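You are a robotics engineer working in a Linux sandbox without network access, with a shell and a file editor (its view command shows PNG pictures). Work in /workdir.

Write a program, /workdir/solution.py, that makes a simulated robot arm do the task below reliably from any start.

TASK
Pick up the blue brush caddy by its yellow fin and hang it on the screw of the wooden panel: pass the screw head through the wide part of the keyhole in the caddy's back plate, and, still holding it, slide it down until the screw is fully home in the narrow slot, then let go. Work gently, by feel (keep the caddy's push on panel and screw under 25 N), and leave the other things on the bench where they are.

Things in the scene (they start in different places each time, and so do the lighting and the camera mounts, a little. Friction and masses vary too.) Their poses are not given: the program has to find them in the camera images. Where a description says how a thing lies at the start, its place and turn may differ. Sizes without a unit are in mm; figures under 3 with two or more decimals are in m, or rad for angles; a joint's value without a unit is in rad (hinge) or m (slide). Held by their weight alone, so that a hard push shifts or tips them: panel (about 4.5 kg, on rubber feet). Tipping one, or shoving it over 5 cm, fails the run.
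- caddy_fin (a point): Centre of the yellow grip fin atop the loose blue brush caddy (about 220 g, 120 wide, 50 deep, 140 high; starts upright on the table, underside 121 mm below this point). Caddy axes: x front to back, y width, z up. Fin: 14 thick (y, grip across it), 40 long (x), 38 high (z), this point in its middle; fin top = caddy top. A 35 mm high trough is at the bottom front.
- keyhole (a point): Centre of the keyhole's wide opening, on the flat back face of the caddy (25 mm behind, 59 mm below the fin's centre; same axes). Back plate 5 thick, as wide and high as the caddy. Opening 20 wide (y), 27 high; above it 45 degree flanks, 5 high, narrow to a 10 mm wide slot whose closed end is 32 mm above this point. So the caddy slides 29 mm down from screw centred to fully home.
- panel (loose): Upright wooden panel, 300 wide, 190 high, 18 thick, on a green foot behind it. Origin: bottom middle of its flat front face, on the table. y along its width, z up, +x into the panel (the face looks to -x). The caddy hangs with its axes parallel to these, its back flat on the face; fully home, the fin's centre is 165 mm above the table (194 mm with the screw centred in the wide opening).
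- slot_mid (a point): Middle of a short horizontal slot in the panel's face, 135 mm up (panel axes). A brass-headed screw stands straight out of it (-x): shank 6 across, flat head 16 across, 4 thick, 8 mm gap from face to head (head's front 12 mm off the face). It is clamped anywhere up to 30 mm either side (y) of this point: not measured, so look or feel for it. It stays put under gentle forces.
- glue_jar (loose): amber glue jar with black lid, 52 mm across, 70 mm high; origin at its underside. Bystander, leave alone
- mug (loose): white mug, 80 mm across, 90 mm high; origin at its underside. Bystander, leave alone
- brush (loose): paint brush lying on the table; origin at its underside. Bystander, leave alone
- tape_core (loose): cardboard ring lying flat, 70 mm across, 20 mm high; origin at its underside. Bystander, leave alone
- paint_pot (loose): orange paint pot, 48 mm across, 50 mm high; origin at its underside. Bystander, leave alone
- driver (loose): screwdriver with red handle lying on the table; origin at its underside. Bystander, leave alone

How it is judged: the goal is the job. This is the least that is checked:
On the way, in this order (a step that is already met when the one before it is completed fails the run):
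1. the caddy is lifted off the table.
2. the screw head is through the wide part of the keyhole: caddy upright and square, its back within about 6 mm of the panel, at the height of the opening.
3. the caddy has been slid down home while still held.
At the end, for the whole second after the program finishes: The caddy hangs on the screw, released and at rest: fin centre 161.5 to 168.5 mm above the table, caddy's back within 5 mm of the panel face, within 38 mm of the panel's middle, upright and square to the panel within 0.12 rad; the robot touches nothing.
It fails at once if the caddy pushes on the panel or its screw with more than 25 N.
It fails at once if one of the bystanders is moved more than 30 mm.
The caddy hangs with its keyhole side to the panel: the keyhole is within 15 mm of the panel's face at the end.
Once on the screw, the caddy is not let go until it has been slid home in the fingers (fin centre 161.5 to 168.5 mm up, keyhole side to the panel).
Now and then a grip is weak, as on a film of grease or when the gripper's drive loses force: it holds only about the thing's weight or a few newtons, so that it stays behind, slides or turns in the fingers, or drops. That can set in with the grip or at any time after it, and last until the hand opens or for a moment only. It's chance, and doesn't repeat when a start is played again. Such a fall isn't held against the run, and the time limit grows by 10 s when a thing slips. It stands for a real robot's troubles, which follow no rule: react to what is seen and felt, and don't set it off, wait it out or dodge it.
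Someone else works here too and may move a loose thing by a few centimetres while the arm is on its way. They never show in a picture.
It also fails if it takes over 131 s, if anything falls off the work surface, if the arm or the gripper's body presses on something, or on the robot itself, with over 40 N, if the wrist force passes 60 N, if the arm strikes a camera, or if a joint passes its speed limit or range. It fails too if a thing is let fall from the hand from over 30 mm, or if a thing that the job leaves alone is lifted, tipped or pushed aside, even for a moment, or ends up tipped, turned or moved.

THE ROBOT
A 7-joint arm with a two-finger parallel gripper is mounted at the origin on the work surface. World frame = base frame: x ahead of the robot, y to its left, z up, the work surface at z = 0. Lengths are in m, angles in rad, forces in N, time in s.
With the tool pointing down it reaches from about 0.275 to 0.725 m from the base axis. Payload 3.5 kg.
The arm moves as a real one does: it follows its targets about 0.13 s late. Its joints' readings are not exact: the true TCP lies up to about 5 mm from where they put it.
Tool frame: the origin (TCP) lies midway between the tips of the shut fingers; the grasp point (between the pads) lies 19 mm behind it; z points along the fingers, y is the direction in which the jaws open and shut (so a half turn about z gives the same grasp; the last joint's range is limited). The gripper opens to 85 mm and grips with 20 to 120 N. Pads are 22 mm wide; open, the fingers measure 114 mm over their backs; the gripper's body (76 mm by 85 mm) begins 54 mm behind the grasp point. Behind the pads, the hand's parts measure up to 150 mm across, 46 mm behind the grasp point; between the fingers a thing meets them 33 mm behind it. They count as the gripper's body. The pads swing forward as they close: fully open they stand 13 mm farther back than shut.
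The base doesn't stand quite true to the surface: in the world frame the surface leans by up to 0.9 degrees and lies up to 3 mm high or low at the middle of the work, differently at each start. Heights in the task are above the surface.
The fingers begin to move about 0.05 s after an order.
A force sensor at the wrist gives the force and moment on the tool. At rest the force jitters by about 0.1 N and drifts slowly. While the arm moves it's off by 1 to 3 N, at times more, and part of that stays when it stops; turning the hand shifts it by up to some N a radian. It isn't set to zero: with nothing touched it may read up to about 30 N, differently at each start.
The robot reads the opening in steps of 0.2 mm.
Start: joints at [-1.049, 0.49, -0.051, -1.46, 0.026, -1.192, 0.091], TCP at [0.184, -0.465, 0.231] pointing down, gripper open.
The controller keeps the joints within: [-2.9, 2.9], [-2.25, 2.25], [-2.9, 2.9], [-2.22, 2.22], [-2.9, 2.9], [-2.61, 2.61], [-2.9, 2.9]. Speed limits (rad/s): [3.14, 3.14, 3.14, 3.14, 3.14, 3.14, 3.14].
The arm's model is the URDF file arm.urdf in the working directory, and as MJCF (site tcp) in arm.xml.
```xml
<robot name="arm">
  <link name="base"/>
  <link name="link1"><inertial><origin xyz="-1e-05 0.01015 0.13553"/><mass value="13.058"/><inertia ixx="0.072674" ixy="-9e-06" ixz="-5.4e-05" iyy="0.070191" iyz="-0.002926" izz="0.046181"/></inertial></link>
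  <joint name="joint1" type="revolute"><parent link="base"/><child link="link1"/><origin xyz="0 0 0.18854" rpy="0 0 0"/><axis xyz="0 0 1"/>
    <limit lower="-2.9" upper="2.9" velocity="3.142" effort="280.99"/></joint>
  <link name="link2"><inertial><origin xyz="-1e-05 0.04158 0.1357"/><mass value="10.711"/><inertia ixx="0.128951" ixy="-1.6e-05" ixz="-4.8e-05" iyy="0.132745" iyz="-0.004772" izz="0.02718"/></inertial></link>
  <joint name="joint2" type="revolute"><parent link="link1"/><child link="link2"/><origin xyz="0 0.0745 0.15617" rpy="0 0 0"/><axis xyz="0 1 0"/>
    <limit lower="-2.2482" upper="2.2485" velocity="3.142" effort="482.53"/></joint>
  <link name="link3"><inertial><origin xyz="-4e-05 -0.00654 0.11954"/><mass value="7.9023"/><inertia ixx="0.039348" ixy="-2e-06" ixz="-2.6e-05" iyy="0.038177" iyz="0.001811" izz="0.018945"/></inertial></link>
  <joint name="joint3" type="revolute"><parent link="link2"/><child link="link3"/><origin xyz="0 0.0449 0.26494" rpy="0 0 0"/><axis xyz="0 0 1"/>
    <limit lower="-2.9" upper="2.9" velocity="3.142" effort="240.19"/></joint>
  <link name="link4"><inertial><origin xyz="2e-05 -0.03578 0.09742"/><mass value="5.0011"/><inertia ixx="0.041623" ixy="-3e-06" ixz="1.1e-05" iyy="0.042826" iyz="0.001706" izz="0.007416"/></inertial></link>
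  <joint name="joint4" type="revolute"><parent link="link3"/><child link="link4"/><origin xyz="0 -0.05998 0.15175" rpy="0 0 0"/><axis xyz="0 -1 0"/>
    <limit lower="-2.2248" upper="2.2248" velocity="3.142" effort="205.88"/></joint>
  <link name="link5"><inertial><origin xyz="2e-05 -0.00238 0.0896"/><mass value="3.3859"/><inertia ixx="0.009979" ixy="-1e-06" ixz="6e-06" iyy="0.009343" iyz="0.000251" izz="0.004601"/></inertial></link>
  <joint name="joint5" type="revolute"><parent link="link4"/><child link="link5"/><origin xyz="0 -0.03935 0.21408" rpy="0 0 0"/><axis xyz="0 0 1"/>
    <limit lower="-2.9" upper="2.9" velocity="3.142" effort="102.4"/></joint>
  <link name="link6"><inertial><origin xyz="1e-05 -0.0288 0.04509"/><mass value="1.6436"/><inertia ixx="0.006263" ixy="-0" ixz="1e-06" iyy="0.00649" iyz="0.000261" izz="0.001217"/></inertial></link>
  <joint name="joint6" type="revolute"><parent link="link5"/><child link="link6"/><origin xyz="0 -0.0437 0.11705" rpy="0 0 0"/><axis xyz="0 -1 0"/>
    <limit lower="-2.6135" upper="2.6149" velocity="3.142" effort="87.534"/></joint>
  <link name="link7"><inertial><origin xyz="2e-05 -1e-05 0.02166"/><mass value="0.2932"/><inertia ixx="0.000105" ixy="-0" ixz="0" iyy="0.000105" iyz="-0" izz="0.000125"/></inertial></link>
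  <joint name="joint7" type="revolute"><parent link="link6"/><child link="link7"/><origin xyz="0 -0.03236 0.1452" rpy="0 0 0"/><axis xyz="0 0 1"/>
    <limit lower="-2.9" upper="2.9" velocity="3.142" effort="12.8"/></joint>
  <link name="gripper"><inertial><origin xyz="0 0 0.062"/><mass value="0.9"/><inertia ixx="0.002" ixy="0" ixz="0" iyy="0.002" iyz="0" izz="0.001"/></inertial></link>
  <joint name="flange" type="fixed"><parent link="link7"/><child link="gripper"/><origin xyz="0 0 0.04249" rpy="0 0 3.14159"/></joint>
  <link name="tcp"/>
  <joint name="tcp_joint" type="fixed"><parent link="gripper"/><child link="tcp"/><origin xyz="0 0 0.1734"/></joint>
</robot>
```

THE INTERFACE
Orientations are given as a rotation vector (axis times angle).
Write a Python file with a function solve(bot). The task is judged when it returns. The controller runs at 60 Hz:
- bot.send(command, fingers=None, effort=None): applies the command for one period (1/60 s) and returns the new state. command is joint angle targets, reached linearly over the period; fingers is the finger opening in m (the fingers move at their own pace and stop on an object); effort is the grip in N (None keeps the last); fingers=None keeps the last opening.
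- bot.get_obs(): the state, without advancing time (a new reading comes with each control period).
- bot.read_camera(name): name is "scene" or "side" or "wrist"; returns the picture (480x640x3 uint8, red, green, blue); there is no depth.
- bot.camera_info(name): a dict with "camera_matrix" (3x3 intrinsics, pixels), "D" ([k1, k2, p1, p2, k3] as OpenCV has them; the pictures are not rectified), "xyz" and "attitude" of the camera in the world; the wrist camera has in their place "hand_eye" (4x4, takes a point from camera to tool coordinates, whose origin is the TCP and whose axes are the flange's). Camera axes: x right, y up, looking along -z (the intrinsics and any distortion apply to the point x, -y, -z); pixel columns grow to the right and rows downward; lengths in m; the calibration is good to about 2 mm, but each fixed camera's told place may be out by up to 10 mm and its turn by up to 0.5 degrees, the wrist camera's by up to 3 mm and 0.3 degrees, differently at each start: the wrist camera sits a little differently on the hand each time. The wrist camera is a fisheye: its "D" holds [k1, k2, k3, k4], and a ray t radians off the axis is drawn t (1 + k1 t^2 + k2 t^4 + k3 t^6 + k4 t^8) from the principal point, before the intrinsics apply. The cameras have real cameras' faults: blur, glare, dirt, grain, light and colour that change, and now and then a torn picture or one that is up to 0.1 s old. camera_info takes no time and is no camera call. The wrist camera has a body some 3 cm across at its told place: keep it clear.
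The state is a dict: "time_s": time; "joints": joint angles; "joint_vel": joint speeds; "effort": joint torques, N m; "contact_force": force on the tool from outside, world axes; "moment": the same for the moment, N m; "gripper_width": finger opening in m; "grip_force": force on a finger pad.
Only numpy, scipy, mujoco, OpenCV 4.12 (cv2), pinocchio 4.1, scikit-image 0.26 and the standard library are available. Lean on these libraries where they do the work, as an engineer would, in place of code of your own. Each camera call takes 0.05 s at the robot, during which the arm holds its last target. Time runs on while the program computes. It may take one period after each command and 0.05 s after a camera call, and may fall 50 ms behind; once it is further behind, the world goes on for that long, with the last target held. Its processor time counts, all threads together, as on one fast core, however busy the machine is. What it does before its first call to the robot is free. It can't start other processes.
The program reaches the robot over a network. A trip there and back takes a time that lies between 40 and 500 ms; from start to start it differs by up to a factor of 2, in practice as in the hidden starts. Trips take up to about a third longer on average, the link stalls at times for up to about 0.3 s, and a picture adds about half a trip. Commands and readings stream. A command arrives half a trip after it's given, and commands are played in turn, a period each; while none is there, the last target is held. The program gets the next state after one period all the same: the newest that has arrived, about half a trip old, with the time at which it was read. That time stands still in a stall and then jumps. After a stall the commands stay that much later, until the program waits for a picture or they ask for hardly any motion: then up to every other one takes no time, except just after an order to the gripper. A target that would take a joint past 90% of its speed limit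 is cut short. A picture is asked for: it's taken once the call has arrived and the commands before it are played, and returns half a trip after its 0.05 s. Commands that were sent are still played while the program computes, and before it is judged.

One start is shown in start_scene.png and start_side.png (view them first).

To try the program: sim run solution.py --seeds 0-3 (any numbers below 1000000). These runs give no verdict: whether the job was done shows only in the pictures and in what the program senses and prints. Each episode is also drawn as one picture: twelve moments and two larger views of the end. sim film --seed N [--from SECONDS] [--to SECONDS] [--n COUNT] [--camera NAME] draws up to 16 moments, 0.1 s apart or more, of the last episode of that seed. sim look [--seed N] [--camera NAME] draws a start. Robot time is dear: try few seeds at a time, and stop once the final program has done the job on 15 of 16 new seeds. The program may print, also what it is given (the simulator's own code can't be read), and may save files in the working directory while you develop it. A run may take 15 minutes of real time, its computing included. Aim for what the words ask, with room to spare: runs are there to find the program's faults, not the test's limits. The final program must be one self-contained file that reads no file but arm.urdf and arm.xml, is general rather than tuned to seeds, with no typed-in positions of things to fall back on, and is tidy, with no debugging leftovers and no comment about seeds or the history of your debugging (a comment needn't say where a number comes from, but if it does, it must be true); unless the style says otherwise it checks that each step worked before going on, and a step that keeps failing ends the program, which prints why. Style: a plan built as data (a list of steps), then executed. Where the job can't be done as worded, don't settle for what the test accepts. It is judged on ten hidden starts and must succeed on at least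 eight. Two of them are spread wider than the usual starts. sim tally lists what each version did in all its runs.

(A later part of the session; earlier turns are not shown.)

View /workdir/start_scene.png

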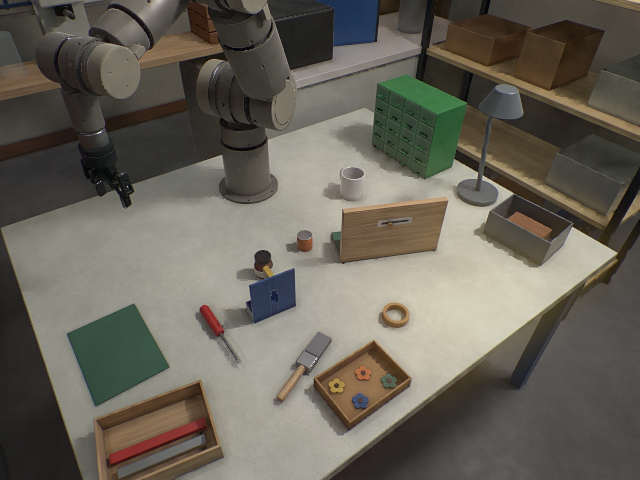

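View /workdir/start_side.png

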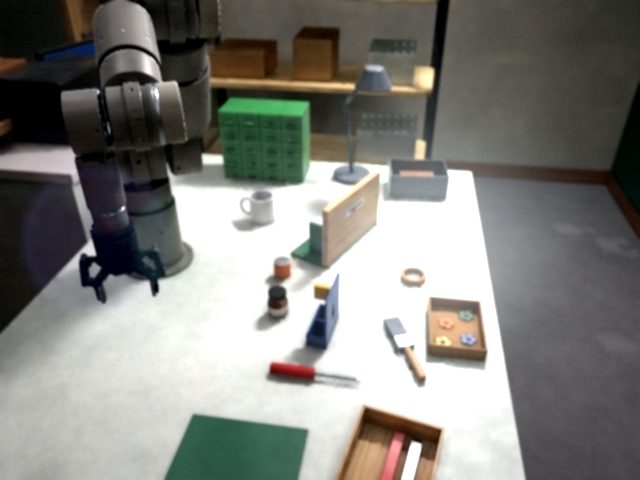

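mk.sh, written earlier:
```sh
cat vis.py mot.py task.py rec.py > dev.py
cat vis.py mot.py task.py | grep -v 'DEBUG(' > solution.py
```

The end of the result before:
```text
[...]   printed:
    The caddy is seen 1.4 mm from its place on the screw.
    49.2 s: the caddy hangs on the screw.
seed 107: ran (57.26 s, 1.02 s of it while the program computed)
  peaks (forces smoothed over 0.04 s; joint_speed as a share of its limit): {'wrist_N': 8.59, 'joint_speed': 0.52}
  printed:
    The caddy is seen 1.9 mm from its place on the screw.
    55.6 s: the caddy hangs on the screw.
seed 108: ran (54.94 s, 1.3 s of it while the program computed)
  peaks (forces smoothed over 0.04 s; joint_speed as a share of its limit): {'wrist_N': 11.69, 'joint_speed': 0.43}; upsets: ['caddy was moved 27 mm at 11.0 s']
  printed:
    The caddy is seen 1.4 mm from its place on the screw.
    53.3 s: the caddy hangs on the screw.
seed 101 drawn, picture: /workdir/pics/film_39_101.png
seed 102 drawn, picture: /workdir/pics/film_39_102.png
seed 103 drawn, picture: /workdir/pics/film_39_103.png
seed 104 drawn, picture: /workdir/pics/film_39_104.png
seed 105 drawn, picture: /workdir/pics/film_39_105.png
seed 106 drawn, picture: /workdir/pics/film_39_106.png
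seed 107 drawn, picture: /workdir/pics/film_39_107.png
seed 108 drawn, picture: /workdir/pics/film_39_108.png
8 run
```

```bash
cd /workdir; sim run solution.py --seeds 109-116 | tee f2.txt | grep -v drawn; python - <<'E'
import cv2,glob,numpy as np
I=[]
for s in range(101,117):
    im=cv2.imread(glob.glob(f'pics/film_*_{s}.png')[-1])[675:]
    t=np.hstack([im[150:400,130:450],cv2.resize(im[110:330,800:1082],(320,250))]); cv2.putText(t,str(s),(5,22),0,.8,(0,0,255),2); I.append(t)
I+= [I[0]*0]*2
cv2.imwrite('m.png',np.vstack([np.hstack(I[i:i+3]) for i in range(0,18,3)]))
E
```

View /workdir/m.png

```text
seed 109: ran (48.9 s, 1.12 s of it while the program computed)
  peaks (forces smoothed over 0.04 s; joint_speed as a share of its limit): {'wrist_N': 13.4, 'joint_speed': 0.5}
  printed:
    The caddy is seen 2.4 mm from its place on the screw.
    47.3 s: the caddy hangs on the screw.
seed 110: ran (54.72 s, 1.21 s of it while the program computed)
  peaks (forces smoothed over 0.04 s; joint_speed as a share of its limit): {'wrist_N': 8.67, 'joint_speed': 0.67}
  printed:
    The caddy is seen 3.7 mm from its place on the screw.
    53.1 s: the caddy hangs on the screw.
seed 111: ran (47.35 s, 0.95 s of it while the program computed)
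  peaks (forces smoothed over 0.04 s; joint_speed as a share of its limit): {'wrist_N': 8.91, 'joint_speed': 0.55}
  printed:
    The caddy is seen 2.1 mm from its place on the screw.
    45.8 s: the caddy hangs on the screw.
seed 112: ran (55.44 s, 1.09 s of it while the program computed)
  peaks (forces smoothed over 0.04 s; joint_speed as a share of its limit): {'wrist_N': 10.6, 'joint_speed': 0.59}
  printed:
    The caddy is seen 1.6 mm from its place on the screw.
    53.8 s: the caddy hangs on the screw.
seed 113: ran (47.66 s, 0.98 s of it while the program computed)
  peaks (forces smoothed over 0.04 s; joint_speed as a share of its limit): {'wrist_N': 8.64, 'joint_speed': 0.54}
  printed:
    The caddy is seen 2.4 mm from its place on the screw.
    46.1 s: the caddy hangs on the screw.
seed 114: ran (55.53 s, 1.5 s of it while the program computed)
  peaks (forces smoothed over 0.04 s; joint_speed as a share of its limit): {'wrist_N': 10.04, 'joint_speed': 0.58}
  printed:
    The caddy is seen 2.8 mm from its place on the screw.
    53.9 s: the caddy hangs on the screw.
seed 115: ran (54.73 s, 0.9 s of it while the program computed)
  peaks (forces smoothed over 0.04 s; joint_speed as a share of its limit): {'wrist_N': 10.72, 'joint_speed': 0.38}
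  printed:
    The caddy is seen 2.1 mm from its place on the screw.
    53.1 s: the caddy hangs on the screw.
seed 116: ran (49.85 s, 0.89 s of it while the program computed)
  peaks (forces smoothed over 0.04 s; joint_speed as a share of its limit): {'wrist_N': 8.3, 'joint_speed': 0.56}
  printed:
    The caddy is seen 1.5 mm from its place on the screw.
    48.3 s: the caddy hangs on the screw.
8 run
```

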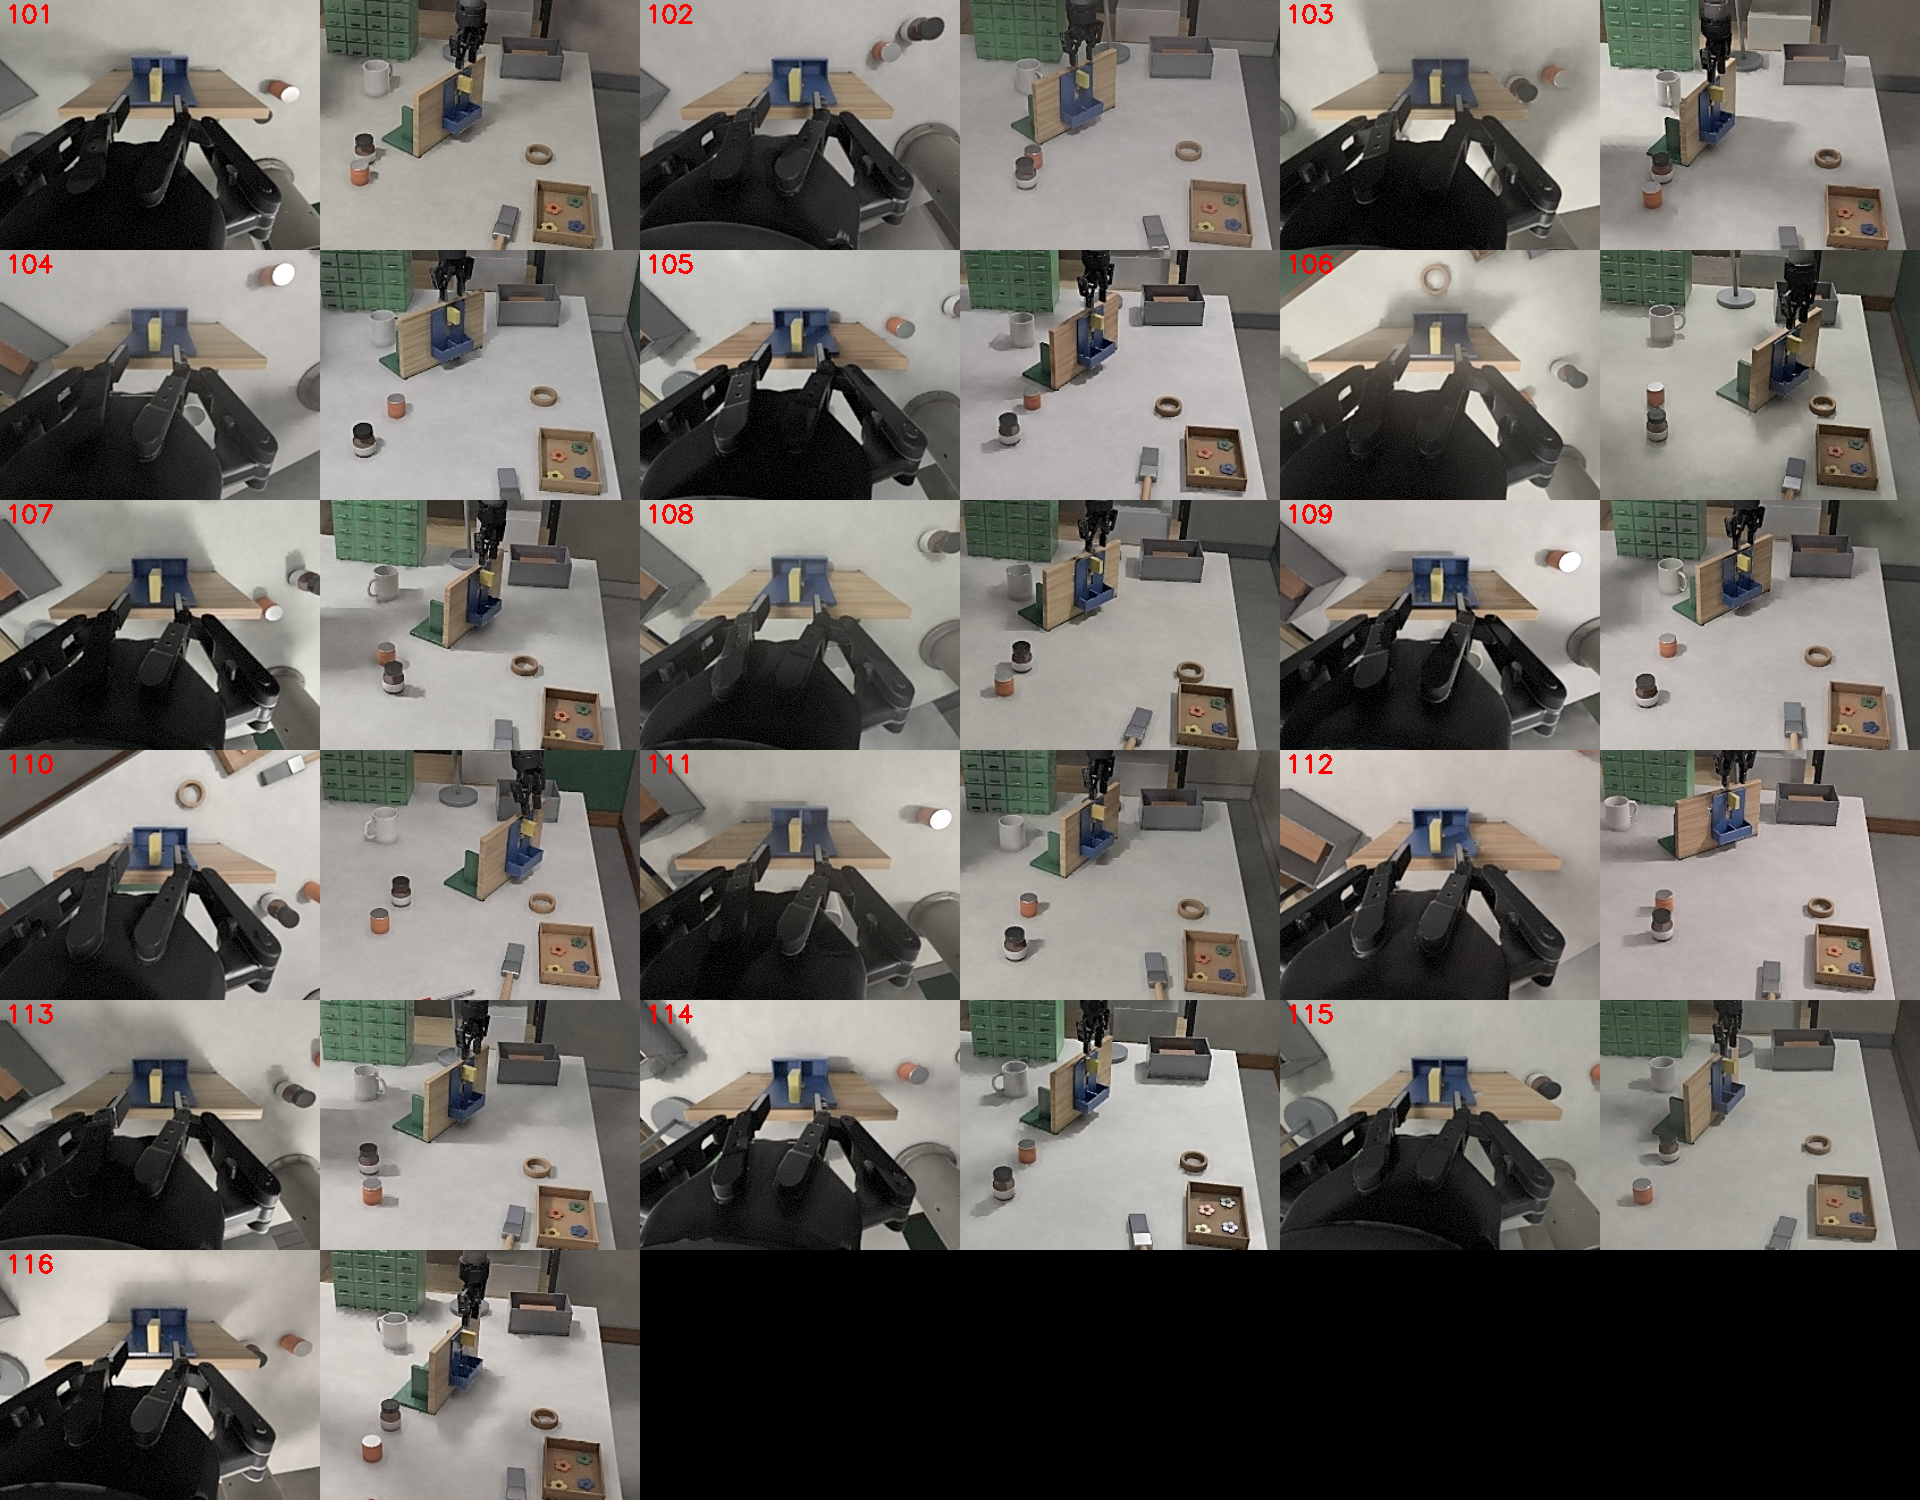

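```bash
cd /workdir; sim tally | tail -30; sed -n 322,690p solution.py; mkdir -p scratch; mv *.txt m*.png t?.py dev*.py p?.py an.py base.py inj.py kin.py mot.py plot.py rec.py task*.py vis.py mk.sh d old scratch/; ls
```

```text
versions 1-1: 1 runs
version 2, p1.py: 4 runs, on seeds 1-2,5-6; peak wrist force 4 N, highest fall 0 mm, largest shift of a thing to be left alone 0 mm
version 3, dev.py: 2 runs, on seeds 2,5; peak wrist force 15 N, highest fall 0 mm, largest shift of a thing to be left alone 0 mm
version 4, dev.py: 4 runs, on seeds 1,6-8; peak wrist force 12 N, highest fall 0 mm, largest shift of a thing to be left alone 0 mm
version 5, dev.py: 6 runs, on seeds 9-14; peak wrist force 11 N, highest fall 0 mm, largest shift of a thing to be left alone 0 mm
version 6, dev.py: 8 runs, on seeds 9-10,15-20; peak wrist force 14 N, highest fall 0 mm, largest shift of a thing to be left alone 0 mm
version 7, dev_miss.py: 1 runs, on seeds 9; peak wrist force 13 N, highest fall 0 mm, largest shift of a thing to be left alone 0 mm
version 8, dev_slip.py: 1 runs, on seeds 21; peak wrist force 10 N, highest fall 0 mm, largest shift of a thing to be left alone 0 mm
version 9, dev_drop.py: 1 runs, on seeds 22; peak wrist force 10 N, highest fall 63 mm, largest shift of a thing to be left alone 0 mm
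version 10, dev_moved.py: 1 runs, on seeds 23; peak wrist force 11 N, highest fall 0 mm, largest shift of a thing to be left alone 0 mm
version 11, dev_a.py: 1 runs, on seeds 24; peak wrist force 11 N, highest fall 0 mm, largest shift of a thing to be left alone 0 mm
version 12, dev_b.py: 1 runs, on seeds 25; peak wrist force 9 N, highest fall 0 mm, largest shift of a thing to be left alone 0 mm
version 13, solution.py as it stands: 16 runs, on seeds 101-116; peak wrist force 16 N, highest fall 0 mm, largest shift of a thing to be left alone 0 mm

    Blur moves all borders a little inward or outward; that is fitted as a seventh unknown."""
    scale = np.r_[spread, 0.7]
    x = np.zeros(7)

    def misses(x, matches):
        T = prior @ twist(x[:6] * scale[:6])
        return np.concatenate([np.sum((view.project(apply(T, match.points)) - match.found) * match.normals, axis=1)
                               for view, match in zip(views, matches)]) + x[6] * scale[6]

    for reach in reaches:
        matches = [match_edges(view, shape, prior @ twist(x[:6] * scale[:6]), reach) for view in views]
        if sum(len(match.points) for match in matches) < 15:
            return Fit(prior, 0.0)
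        width = max(reach / 4, 0.6)

        def residuals(x):
            miss = misses(x, matches)
            return np.r_[np.sign(miss) * width * np.sqrt(np.log1p((miss / width) ** 2)), x]

        x = least_squares(residuals, x, method="lm", max_nfev=60, xtol=1e-3, ftol=1e-3).x
    credit = np.concatenate([match.credit for match in matches])[np.abs(misses(x, matches)) < 1.2]
    return Fit(prior @ twist(x[:6] * scale[:6]), credit.sum() / max(sum(match.sought for match in matches), 50))


UPRIGHT = [0.02, 0.02, 0.005, 0.012, 0.012, 0.3]    # deviations for a thing that stands on the table


def leading(results, count):
    return [T for _, T in sorted(results, key=lambda result: -result[0])[:count]]


def best_fit(view, shapes, guesses):
    reaches = (10, 6, 3, 2) if view.fisheye else (4, 3, 2)
    fits = [refine([view], shape, T, UPRIGHT, reaches) for T in guesses for shape in shapes]
    return max(fits, key=lambda fit: fit.support, default=Fit(np.eye(4), 0.0))


def despite_haze(view, find):
    """The result of a search, repeated with stronger colours if it is poor: veiling glare makes them pale."""
    fits = []
    for gain in (1.0, 2.5, 6.0):
        view.classify(gain)
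        fits.append(find(view))
        if fits[-1].support > 0.75:
            break
    view.classify(1.0)
    return max(fits, key=lambda fit: fit.support)


def find_caddy(view):
    """The upright caddy anywhere in the view."""
    yaws = np.radians(np.arange(0, 360, 15))
    ranked = []
    for spot in spots(view, "yellow", FIN_HEIGHT, 100 * MM ** 2, 4000 * MM ** 2):
        ranked += search(view, CADDY, [pose(spot, yaw) for yaw in yaws], 20 * MM, 5 * MM)
    for spot in spots(view, "blue", FIN_HEIGHT + CADDY_MIDDLE[2], 2000 * MM ** 2, 30000 * MM ** 2):
        ranked += search(view, CADDY, [pose(spot, yaw) @ pose(-CADDY_MIDDLE) for yaw in yaws], 30 * MM, 6 * MM)
    return best_fit(view, [CADDY], leading(ranked, 5))


def find_panel(view):
    """The panel anywhere in a fixed camera's view, its face turned to that camera."""
    ranked = []
    for spot in spots(view, "wood", 0.095, 0.01, 0.12):
        away = np.arctan2(*(spot - view.eye)[1::-1])
        guesses = [pose((*spot[:2], SCREW_HEIGHT), away + turn) for turn in np.radians(np.arange(-80, 81, 8))]
        ranked += search(view, PANEL, guesses, 40 * MM, 10 * MM)
    return best_fit(view, [PANEL], leading(ranked, 4))


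def track(view, shapes, last):
    """An upright thing near where it was last seen; it may have been moved by a few centimetres."""
    fit = best_fit(view, shapes, [last])
    if fit.support < 0.8:
        guesses = [last @ pose(yaw=turn) for turn in np.radians(np.arange(-24, 25, 4))]
        other = best_fit(view, shapes, leading(search(view, shapes[0], guesses, 60 * MM, 5 * MM), 3))
        fit = other if other.support > fit.support + 0.05 else fit
    return fit


def track_held(view, last, first):
    """The caddy between the pads, where it can only slide and turn in their plane.

    Its weight and a push on its back both swing its bottom forward, so that is the turn looked for;
    glare on the trough's front wall can mimic the opposite one."""
    fits = [refine([view], shape, last, [0.001, 0.002, 0.002, 0.003, 0.005, 0.003], (3, 2)) for shape in CADDY_LOOKS]
    fit = max(fits, key=lambda fit: fit.support)
    if fit.support < 0.8:
        guesses = [first @ pose((0, 0, drop * MM), pitch=pitch)
                   for drop in (8, 0, -8, -16, -24) for pitch in (0, 0.07, 0.14, 0.21)]
        guesses.sort(key=lambda T: -contrast(view, CADDY, T, np.zeros((1, 3)), 3 * MM)[0])
        fits = [refine([view], shape, T, [0.002, 0.002, 0.006, 0.003, 0.04, 0.003], (6, 3, 2))
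                for T in guesses[:5] for shape in CADDY_LOOKS]
        better = [other for other in fits
                  if other.support > fit.support + 0.08 and offset(first, other.pose)[4] > -0.025]
        fit = max(better, key=lambda other: other.support, default=fit)
    return fit


def bare_under(view, caddy):
    """Whether the view shows nothing but table where the caddy would stand."""
    x, y = np.meshgrid(np.arange(-45, 36, 2.0), np.arange(-80, 81, 2.0))
    floor = np.stack([x * MM, y * MM, np.full(x.shape, -FIN_HEIGHT)], axis=-1).reshape(-1, 3)
    rgb = sample(view.rgb, view.project(apply(caddy, floor)).reshape(*x.shape, 2))
    light = rgb.mean(2)
    odd = (np.ptp(rgb, axis=2) > 0.22 * light) | (light < 0.2) | (np.hypot(*np.gradient(light)) > 0.1)
    return odd.mean() < 0.005


def find_screw(view, panel):
    """Place of the brass head along the slot (panel y), and by how much it stands out from the rest."""
    ys = np.arange(-44, 44.1, 0.25) * MM
    zs = np.arange(-14, 14.1, 1.0) * MM
    grid = np.stack(np.broadcast_arrays(-10 * MM, ys[None], zs[:, None]), axis=-1)
    pixels = view.project(apply(panel, grid.reshape(-1, 3))).reshape(len(zs), len(ys), 2)
    gold = sample(view.gold, pixels)
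    excess = np.maximum(gold - np.median(gold, axis=1, keepdims=True), 0)
    excess = np.minimum(excess, np.percentile(excess, 97))
    disc = np.hypot(*np.meshgrid(np.arange(-8, 8.1, 0.25), np.arange(-8, 8.1, 1.0))) <= 8
    score = cv2.filter2D(excess, -1, disc / disc.sum(), borderType=cv2.BORDER_CONSTANT)[10:-10].max(0)
    score[np.abs(ys) > 35 * MM] = 0
    peak = ys[score.argmax()]
    near = np.abs(ys - peak) < 12 * MM
    place = np.average(ys[near], weights=np.maximum(score[near] - 0.75 * score.max(), 0) + 1e-12)
    return place, score.max() - score[~near].max()


def fit_plate(views, panel, screw):
    """Correct the panel's pose by the slotted steel plate, which is sharp and right beside the screw.

    A blurred drawing of plate and slot, with free colours, is matched to the pictures. Returns the
    pose and the share of the pictures' contrast that the drawing explains."""
    y, z = np.meshgrid(np.arange(-64, 64.1, 1.0) * MM, np.arange(-24, 24.1, 1.5) * MM)
    grid = np.stack([0 * y, y, z], axis=-1).reshape(-1, 3)
    patches = []
    for view in views:
        pixels = view.project(apply(panel, grid)).reshape(*y.shape, 2)
        use = (sample(view.clear, pixels) > 0) & (np.abs(y - screw) > 11 * MM)
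        pixel_size = np.array([1.0 * MM / np.linalg.norm(np.diff(pixels, axis=1), axis=2).mean(),
                               1.5 * MM / np.linalg.norm(np.diff(pixels, axis=0), axis=2).mean()])
        if use.mean() > 0.25:
            patches.append((apply(inv(panel), view.eye), grid[use.ravel()], sample(view.rgb, pixels)[use], pixel_size))
    if not patches:
        return panel, 0.0

    def misfit(x, sizes=(PLATE_SIZE, SLOT_SIZE)):
        back, misses = inv(pose(x[:3] * MM, x[3] * 0.01)), []
        for eye, points, colours, pixel_size in patches:
            eye, points = apply(back, eye), apply(back, points)
            on_face = (eye + (points - eye) * (eye[0] / (eye[0] - points[:, :1])))[:, 1:]
            blur = np.exp(x[4]) * pixel_size
            drawn = [np.prod(ndtr((on_face + size / 2) / blur) - ndtr((on_face - size / 2) / blur), axis=1)
                     for size in sizes]
            basis = np.column_stack([np.ones(len(points)), on_face, *drawn])
            misses.append((colours - basis @ np.linalg.lstsq(basis, colours, rcond=None)[0]).ravel() / colours.mean())
        return np.concatenate(misses)

    starts = [np.array([0, 0, rise, 0, 0.7]) for rise in np.arange(-12.0, 13, 3)]
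    start = min(starts, key=lambda x: np.sum(misfit(x) ** 2))
    x = least_squares(lambda x: np.r_[misfit(x), 0.02 * x], start, method="lm", xtol=1e-3, ftol=1e-4).x
    explained = 1 - np.sum(misfit(x) ** 2) / np.sum(misfit(x, ()) ** 2)
    return panel @ pose(x[:3] * MM, x[3] * 0.01), explained


# ---------------------------------------------------------------- arm

DT = 1 / 60
CREEP = 0.7 * MM    # per second
JOINT_LIMITS = np.array([2.9, 2.25, 2.9, 2.22, 2.9, 2.61, 2.9])
MODEL = mujoco.MjModel.from_xml_path("arm.xml")
DATA = mujoco.MjData(MODEL)


class Failed(Exception):
    """A step did not have the effect it should."""


def forward(q):
    DATA.qpos[:] = q
    mujoco.mj_kinematics(MODEL, DATA)
    T = np.eye(4)
    T[:3, :3], T[:3, 3] = DATA.site("tcp").xmat.reshape(3, 3), DATA.site("tcp").xpos
    return T


def inverse(T, q, swivel):
    """Joints near q that put the tool at T with joint 3 at `swivel`, and their distance from a singularity.

    The distance is the Jacobian's smallest singular value, or zero if the pose is out of reach."""
    q, J = q.copy(), np.zeros((7, 7))
    J[6, 2] = 1
    for _ in range(40):
        now = forward(q)
        mujoco.mj_comPos(MODEL, DATA)
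        mujoco.mj_jacSite(MODEL, DATA, J[:3], J[3:6], MODEL.site("tcp").id)
        error = np.r_[T[:3, 3] - now[:3, 3], cv2.Rodrigues(T[:3, :3] @ now[:3, :3].T)[0].ravel(), swivel - q[2]]
        if np.abs(error).max() < 2e-5:
            return q, np.linalg.svd(J, compute_uv=False)[-1]
        step = np.linalg.solve(J.T @ J + 1e-5 * np.eye(7), J.T @ error)
        q += step * min(1, 0.3 / np.abs(step).max())
    return q, 0.0


def posture(poses, near=None):
    """Elbow-up joints for the first pose from which the others can be reached too, and their cost."""
    best = (None, np.inf)
    bearing = np.arctan2(poses[0][1, 3], poses[0][0, 3])
    for swivel in np.linspace(-1.5, 1.5, 13):
        q = np.array([bearing - 0.5 * swivel, 0.7, swivel, -1.4, -0.7 * swivel, -1.1, 0])
        q[6] = wrap(heading(forward(q)) - heading(poses[0]))
        q, _ = inverse(poses[0], q, swivel)
        q[6] = wrap(q[6])
        solutions = [inverse(T, q, swivel) for T in poses]
        freedom = min(distance for _, distance in solutions)
        if freedom > 0.03 and all(np.all(np.abs(joints) < JOINT_LIMITS - 0.1) for joints, _ in solutions):
            cost = swivel ** 2 + 30 * max(0.06 - freedom, 0)
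            cost += 0 if near is None else 0.2 * abs(q[6] - near[6]) + abs(swivel - near[2])
            best = min(best, (q, cost), key=lambda option: option[1])
    return best


def smooth(duration):
    """Minimum-jerk progress from 0 to 1, one value per control period."""
    s = np.linspace(0, 1, max(int(duration / DT), 2) + 1)[1:]
    return s ** 3 * (10 - 15 * s + 6 * s * s)


class Arm:
    def __init__(self, bot):
        self.bot = bot
        self.state = bot.get_obs()
        self.q = np.array(self.state["joints"], float)
        self.forces = deque([np.array(self.state["contact_force"])], maxlen=12)
        self.bias = self.force()

    @property
    def target(self):
        return forward(self.q)

    @property
    def tool(self):
        return forward(self.state["joints"])

    def force(self, samples=3):
        return np.mean(list(self.forces)[-samples:], axis=0)

    def send(self, q, **grip):
        self.q = q
        self.state = self.bot.send(q, **grip)
        self.forces.append(np.array(self.state["contact_force"]))

    def aim(self, T):
        q, freedom = inverse(T, self.q, self.q[2])
        if freedom == 0 or np.any(np.abs(q) > JOINT_LIMITS):
            raise Failed("the pose is out of reach")
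        self.send(q)

    def hold(self, seconds):
        for _ in range(int(seconds / DT)):
            self.send(self.q)

    def settle(self):
        """Wait until the readings show the arm at rest at its target."""
        calm = 0
        for _ in range(int(2.0 / DT)):
            self.send(self.q)
            there = np.abs(self.state["joints"] - self.q).max() < 0.004
            calm = calm + 1 if there and np.abs(self.state["joint_vel"]).max() < 0.015 else 0
            if calm >= 6:
                return

    def fingers(self, width, effort=None):
        """Order an opening and wait until the fingers have come to rest; returns the opening."""
        widths = deque(maxlen=10)
        before = self.state["gripper_width"]
        self.send(self.q, fingers=width, effort=effort)
        for _ in range(int(2.5 / DT)):
            stamp = self.state["time_s"]
            self.send(self.q)
            if self.state["time_s"] > stamp:
                widths.append(self.state["gripper_width"])
            started = abs(self.state["gripper_width"] - before) > 2 * MM or abs(before - width) < 2 * MM
            if started and len(widths) == widths.maxlen and np.ptp(widths) < 0.3 * MM:
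                break
        return self.state["gripper_width"]

    def move(self, T, q=None, speed=0.3, watch=None):
        """Move the tool in a straight line to T, ending in the posture q if one is given."""
        if q is None:
            q, freedom = inverse(T, self.q, self.q[2])
            if freedom == 0 or np.any(np.abs(q) > JOINT_LIMITS - 0.02):
                q = posture([T], self.q)[0]
            if q is None:
                raise Failed("the pose is out of reach")
        first, start = self.q, self.target
        distance, turn = np.linalg.norm(T[:3, 3] - start[:3, 3]), np.abs(q - first).max()
        tilts = [pose(yaw=-heading(end))[:3, :3] @ end[:3, :3] for end in (start, T)]
        tilt_change = cv2.Rodrigues(tilts[0].T @ tilts[1])[0]
        for s in smooth(max(distance / speed, turn / 1.1) + 0.35):
            blend = first + s * (q - first)
            between = pose(start[:3, 3] + s * (T[:3, 3] - start[:3, 3]), heading(forward(blend)))
            between[:3, :3] = between[:3, :3] @ tilts[0] @ cv2.Rodrigues(s * tilt_change)[0]
            joints, _ = inverse(between, self.q, blend[2])
            self.send(self.q + np.clip(joints - self.q, -2.5 * DT, 2.5 * DT))
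            if watch:
                watch()

    def zero(self):
        """Come to rest and take the present force reading as 'nothing touched'."""
        self.settle()
        self.hold(0.2)
        self.bias = self.force(12)

    def feel(self, direction, distance, limit, lead, watch=None):
        """Advance until the force against the motion reaches `limit`; returns whether it did.

        Once the target is `lead` ahead of the readings it only creeps, which bounds the push however late
        they are and still frees a sticking joint. After a touch it is drawn back to where that was felt."""
        start, origin = self.target, self.tool[:3, 3]
        ordered, deadline = 0.0, self.state["time_s"] + 3 + distance / lead * 1.5
        while self.state["time_s"] < deadline:
            reached = (self.tool[:3, 3] - origin) @ direction
            push = self.force() - self.bias
            if -push @ direction > limit or np.linalg.norm(push) > limit + 6:
                self.aim(pose(direction * reached) @ start)
                return True
            if reached > distance - 0.6 * MM:
                break
            speed = 3 * lead if ordered < min(reached + lead, distance) else CREEP
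            ordered = min(ordered + speed * DT, max(ordered, reached + lead + 3 * MM))
            self.aim(pose(direction * ordered) @ start)
            if watch:
                watch()
        return False

    def shift(self, vector, speed=0.05):
        self.move(pose(vector) @ self.target, speed=speed)

    def look(self, camera="wrist"):
        if camera != "wrist":
            return View(self.bot.read_camera(camera), self.bot.camera_info(camera))
        self.settle()
        picture = self.bot.read_camera(camera)
        self.send(self.q)
        view = View(picture, self.bot.camera_info(camera), self.tool)
        view.hide(hand_parts(self.state["gripper_width"]), view.tool)
        return view


# ---------------------------------------------------------------- the job

UP = np.array([0.0, 0.0, 1.0])
GRIP_FORCE = 80
OPENING = 70 * MM
CARRY_LIFT = 82 * MM            # the caddy's underside passes over the glue jar
SLIDE = 29 * MM                 # from the screw centred in the wide opening to fully home
KEYHOLE = np.array([25, 0, -59]) * MM

# Stations before the screw, as (gap between the caddy's back and the face, rise of the keyhole over the screw).
# The caddy goes in a little low, as the opening leaves more room above the round head than below it.
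HIGH_LOOK = (10 * MM, 70 * MM)
LOW_LOOK = (40 * MM, 15 * MM)
LINED_UP = (18 * MM, -2 * MM)
ON_FACE = (0.7 * MM, -2 * MM)
HOME = (0.0, -SLIDE)
ON_TABLE = (40 * MM, FIN_HEIGHT + KEYHOLE[2] - SCREW_HEIGHT)
AIMS = np.array([(0, 0, 0), (0, 2.5, -2), (0, -2.5, -2)]) * MM     # offsets tried in turn if the head is missed

arm.urdf
arm.xml
pics
scratch
solution.py
start_scene.png
start_side.png
```

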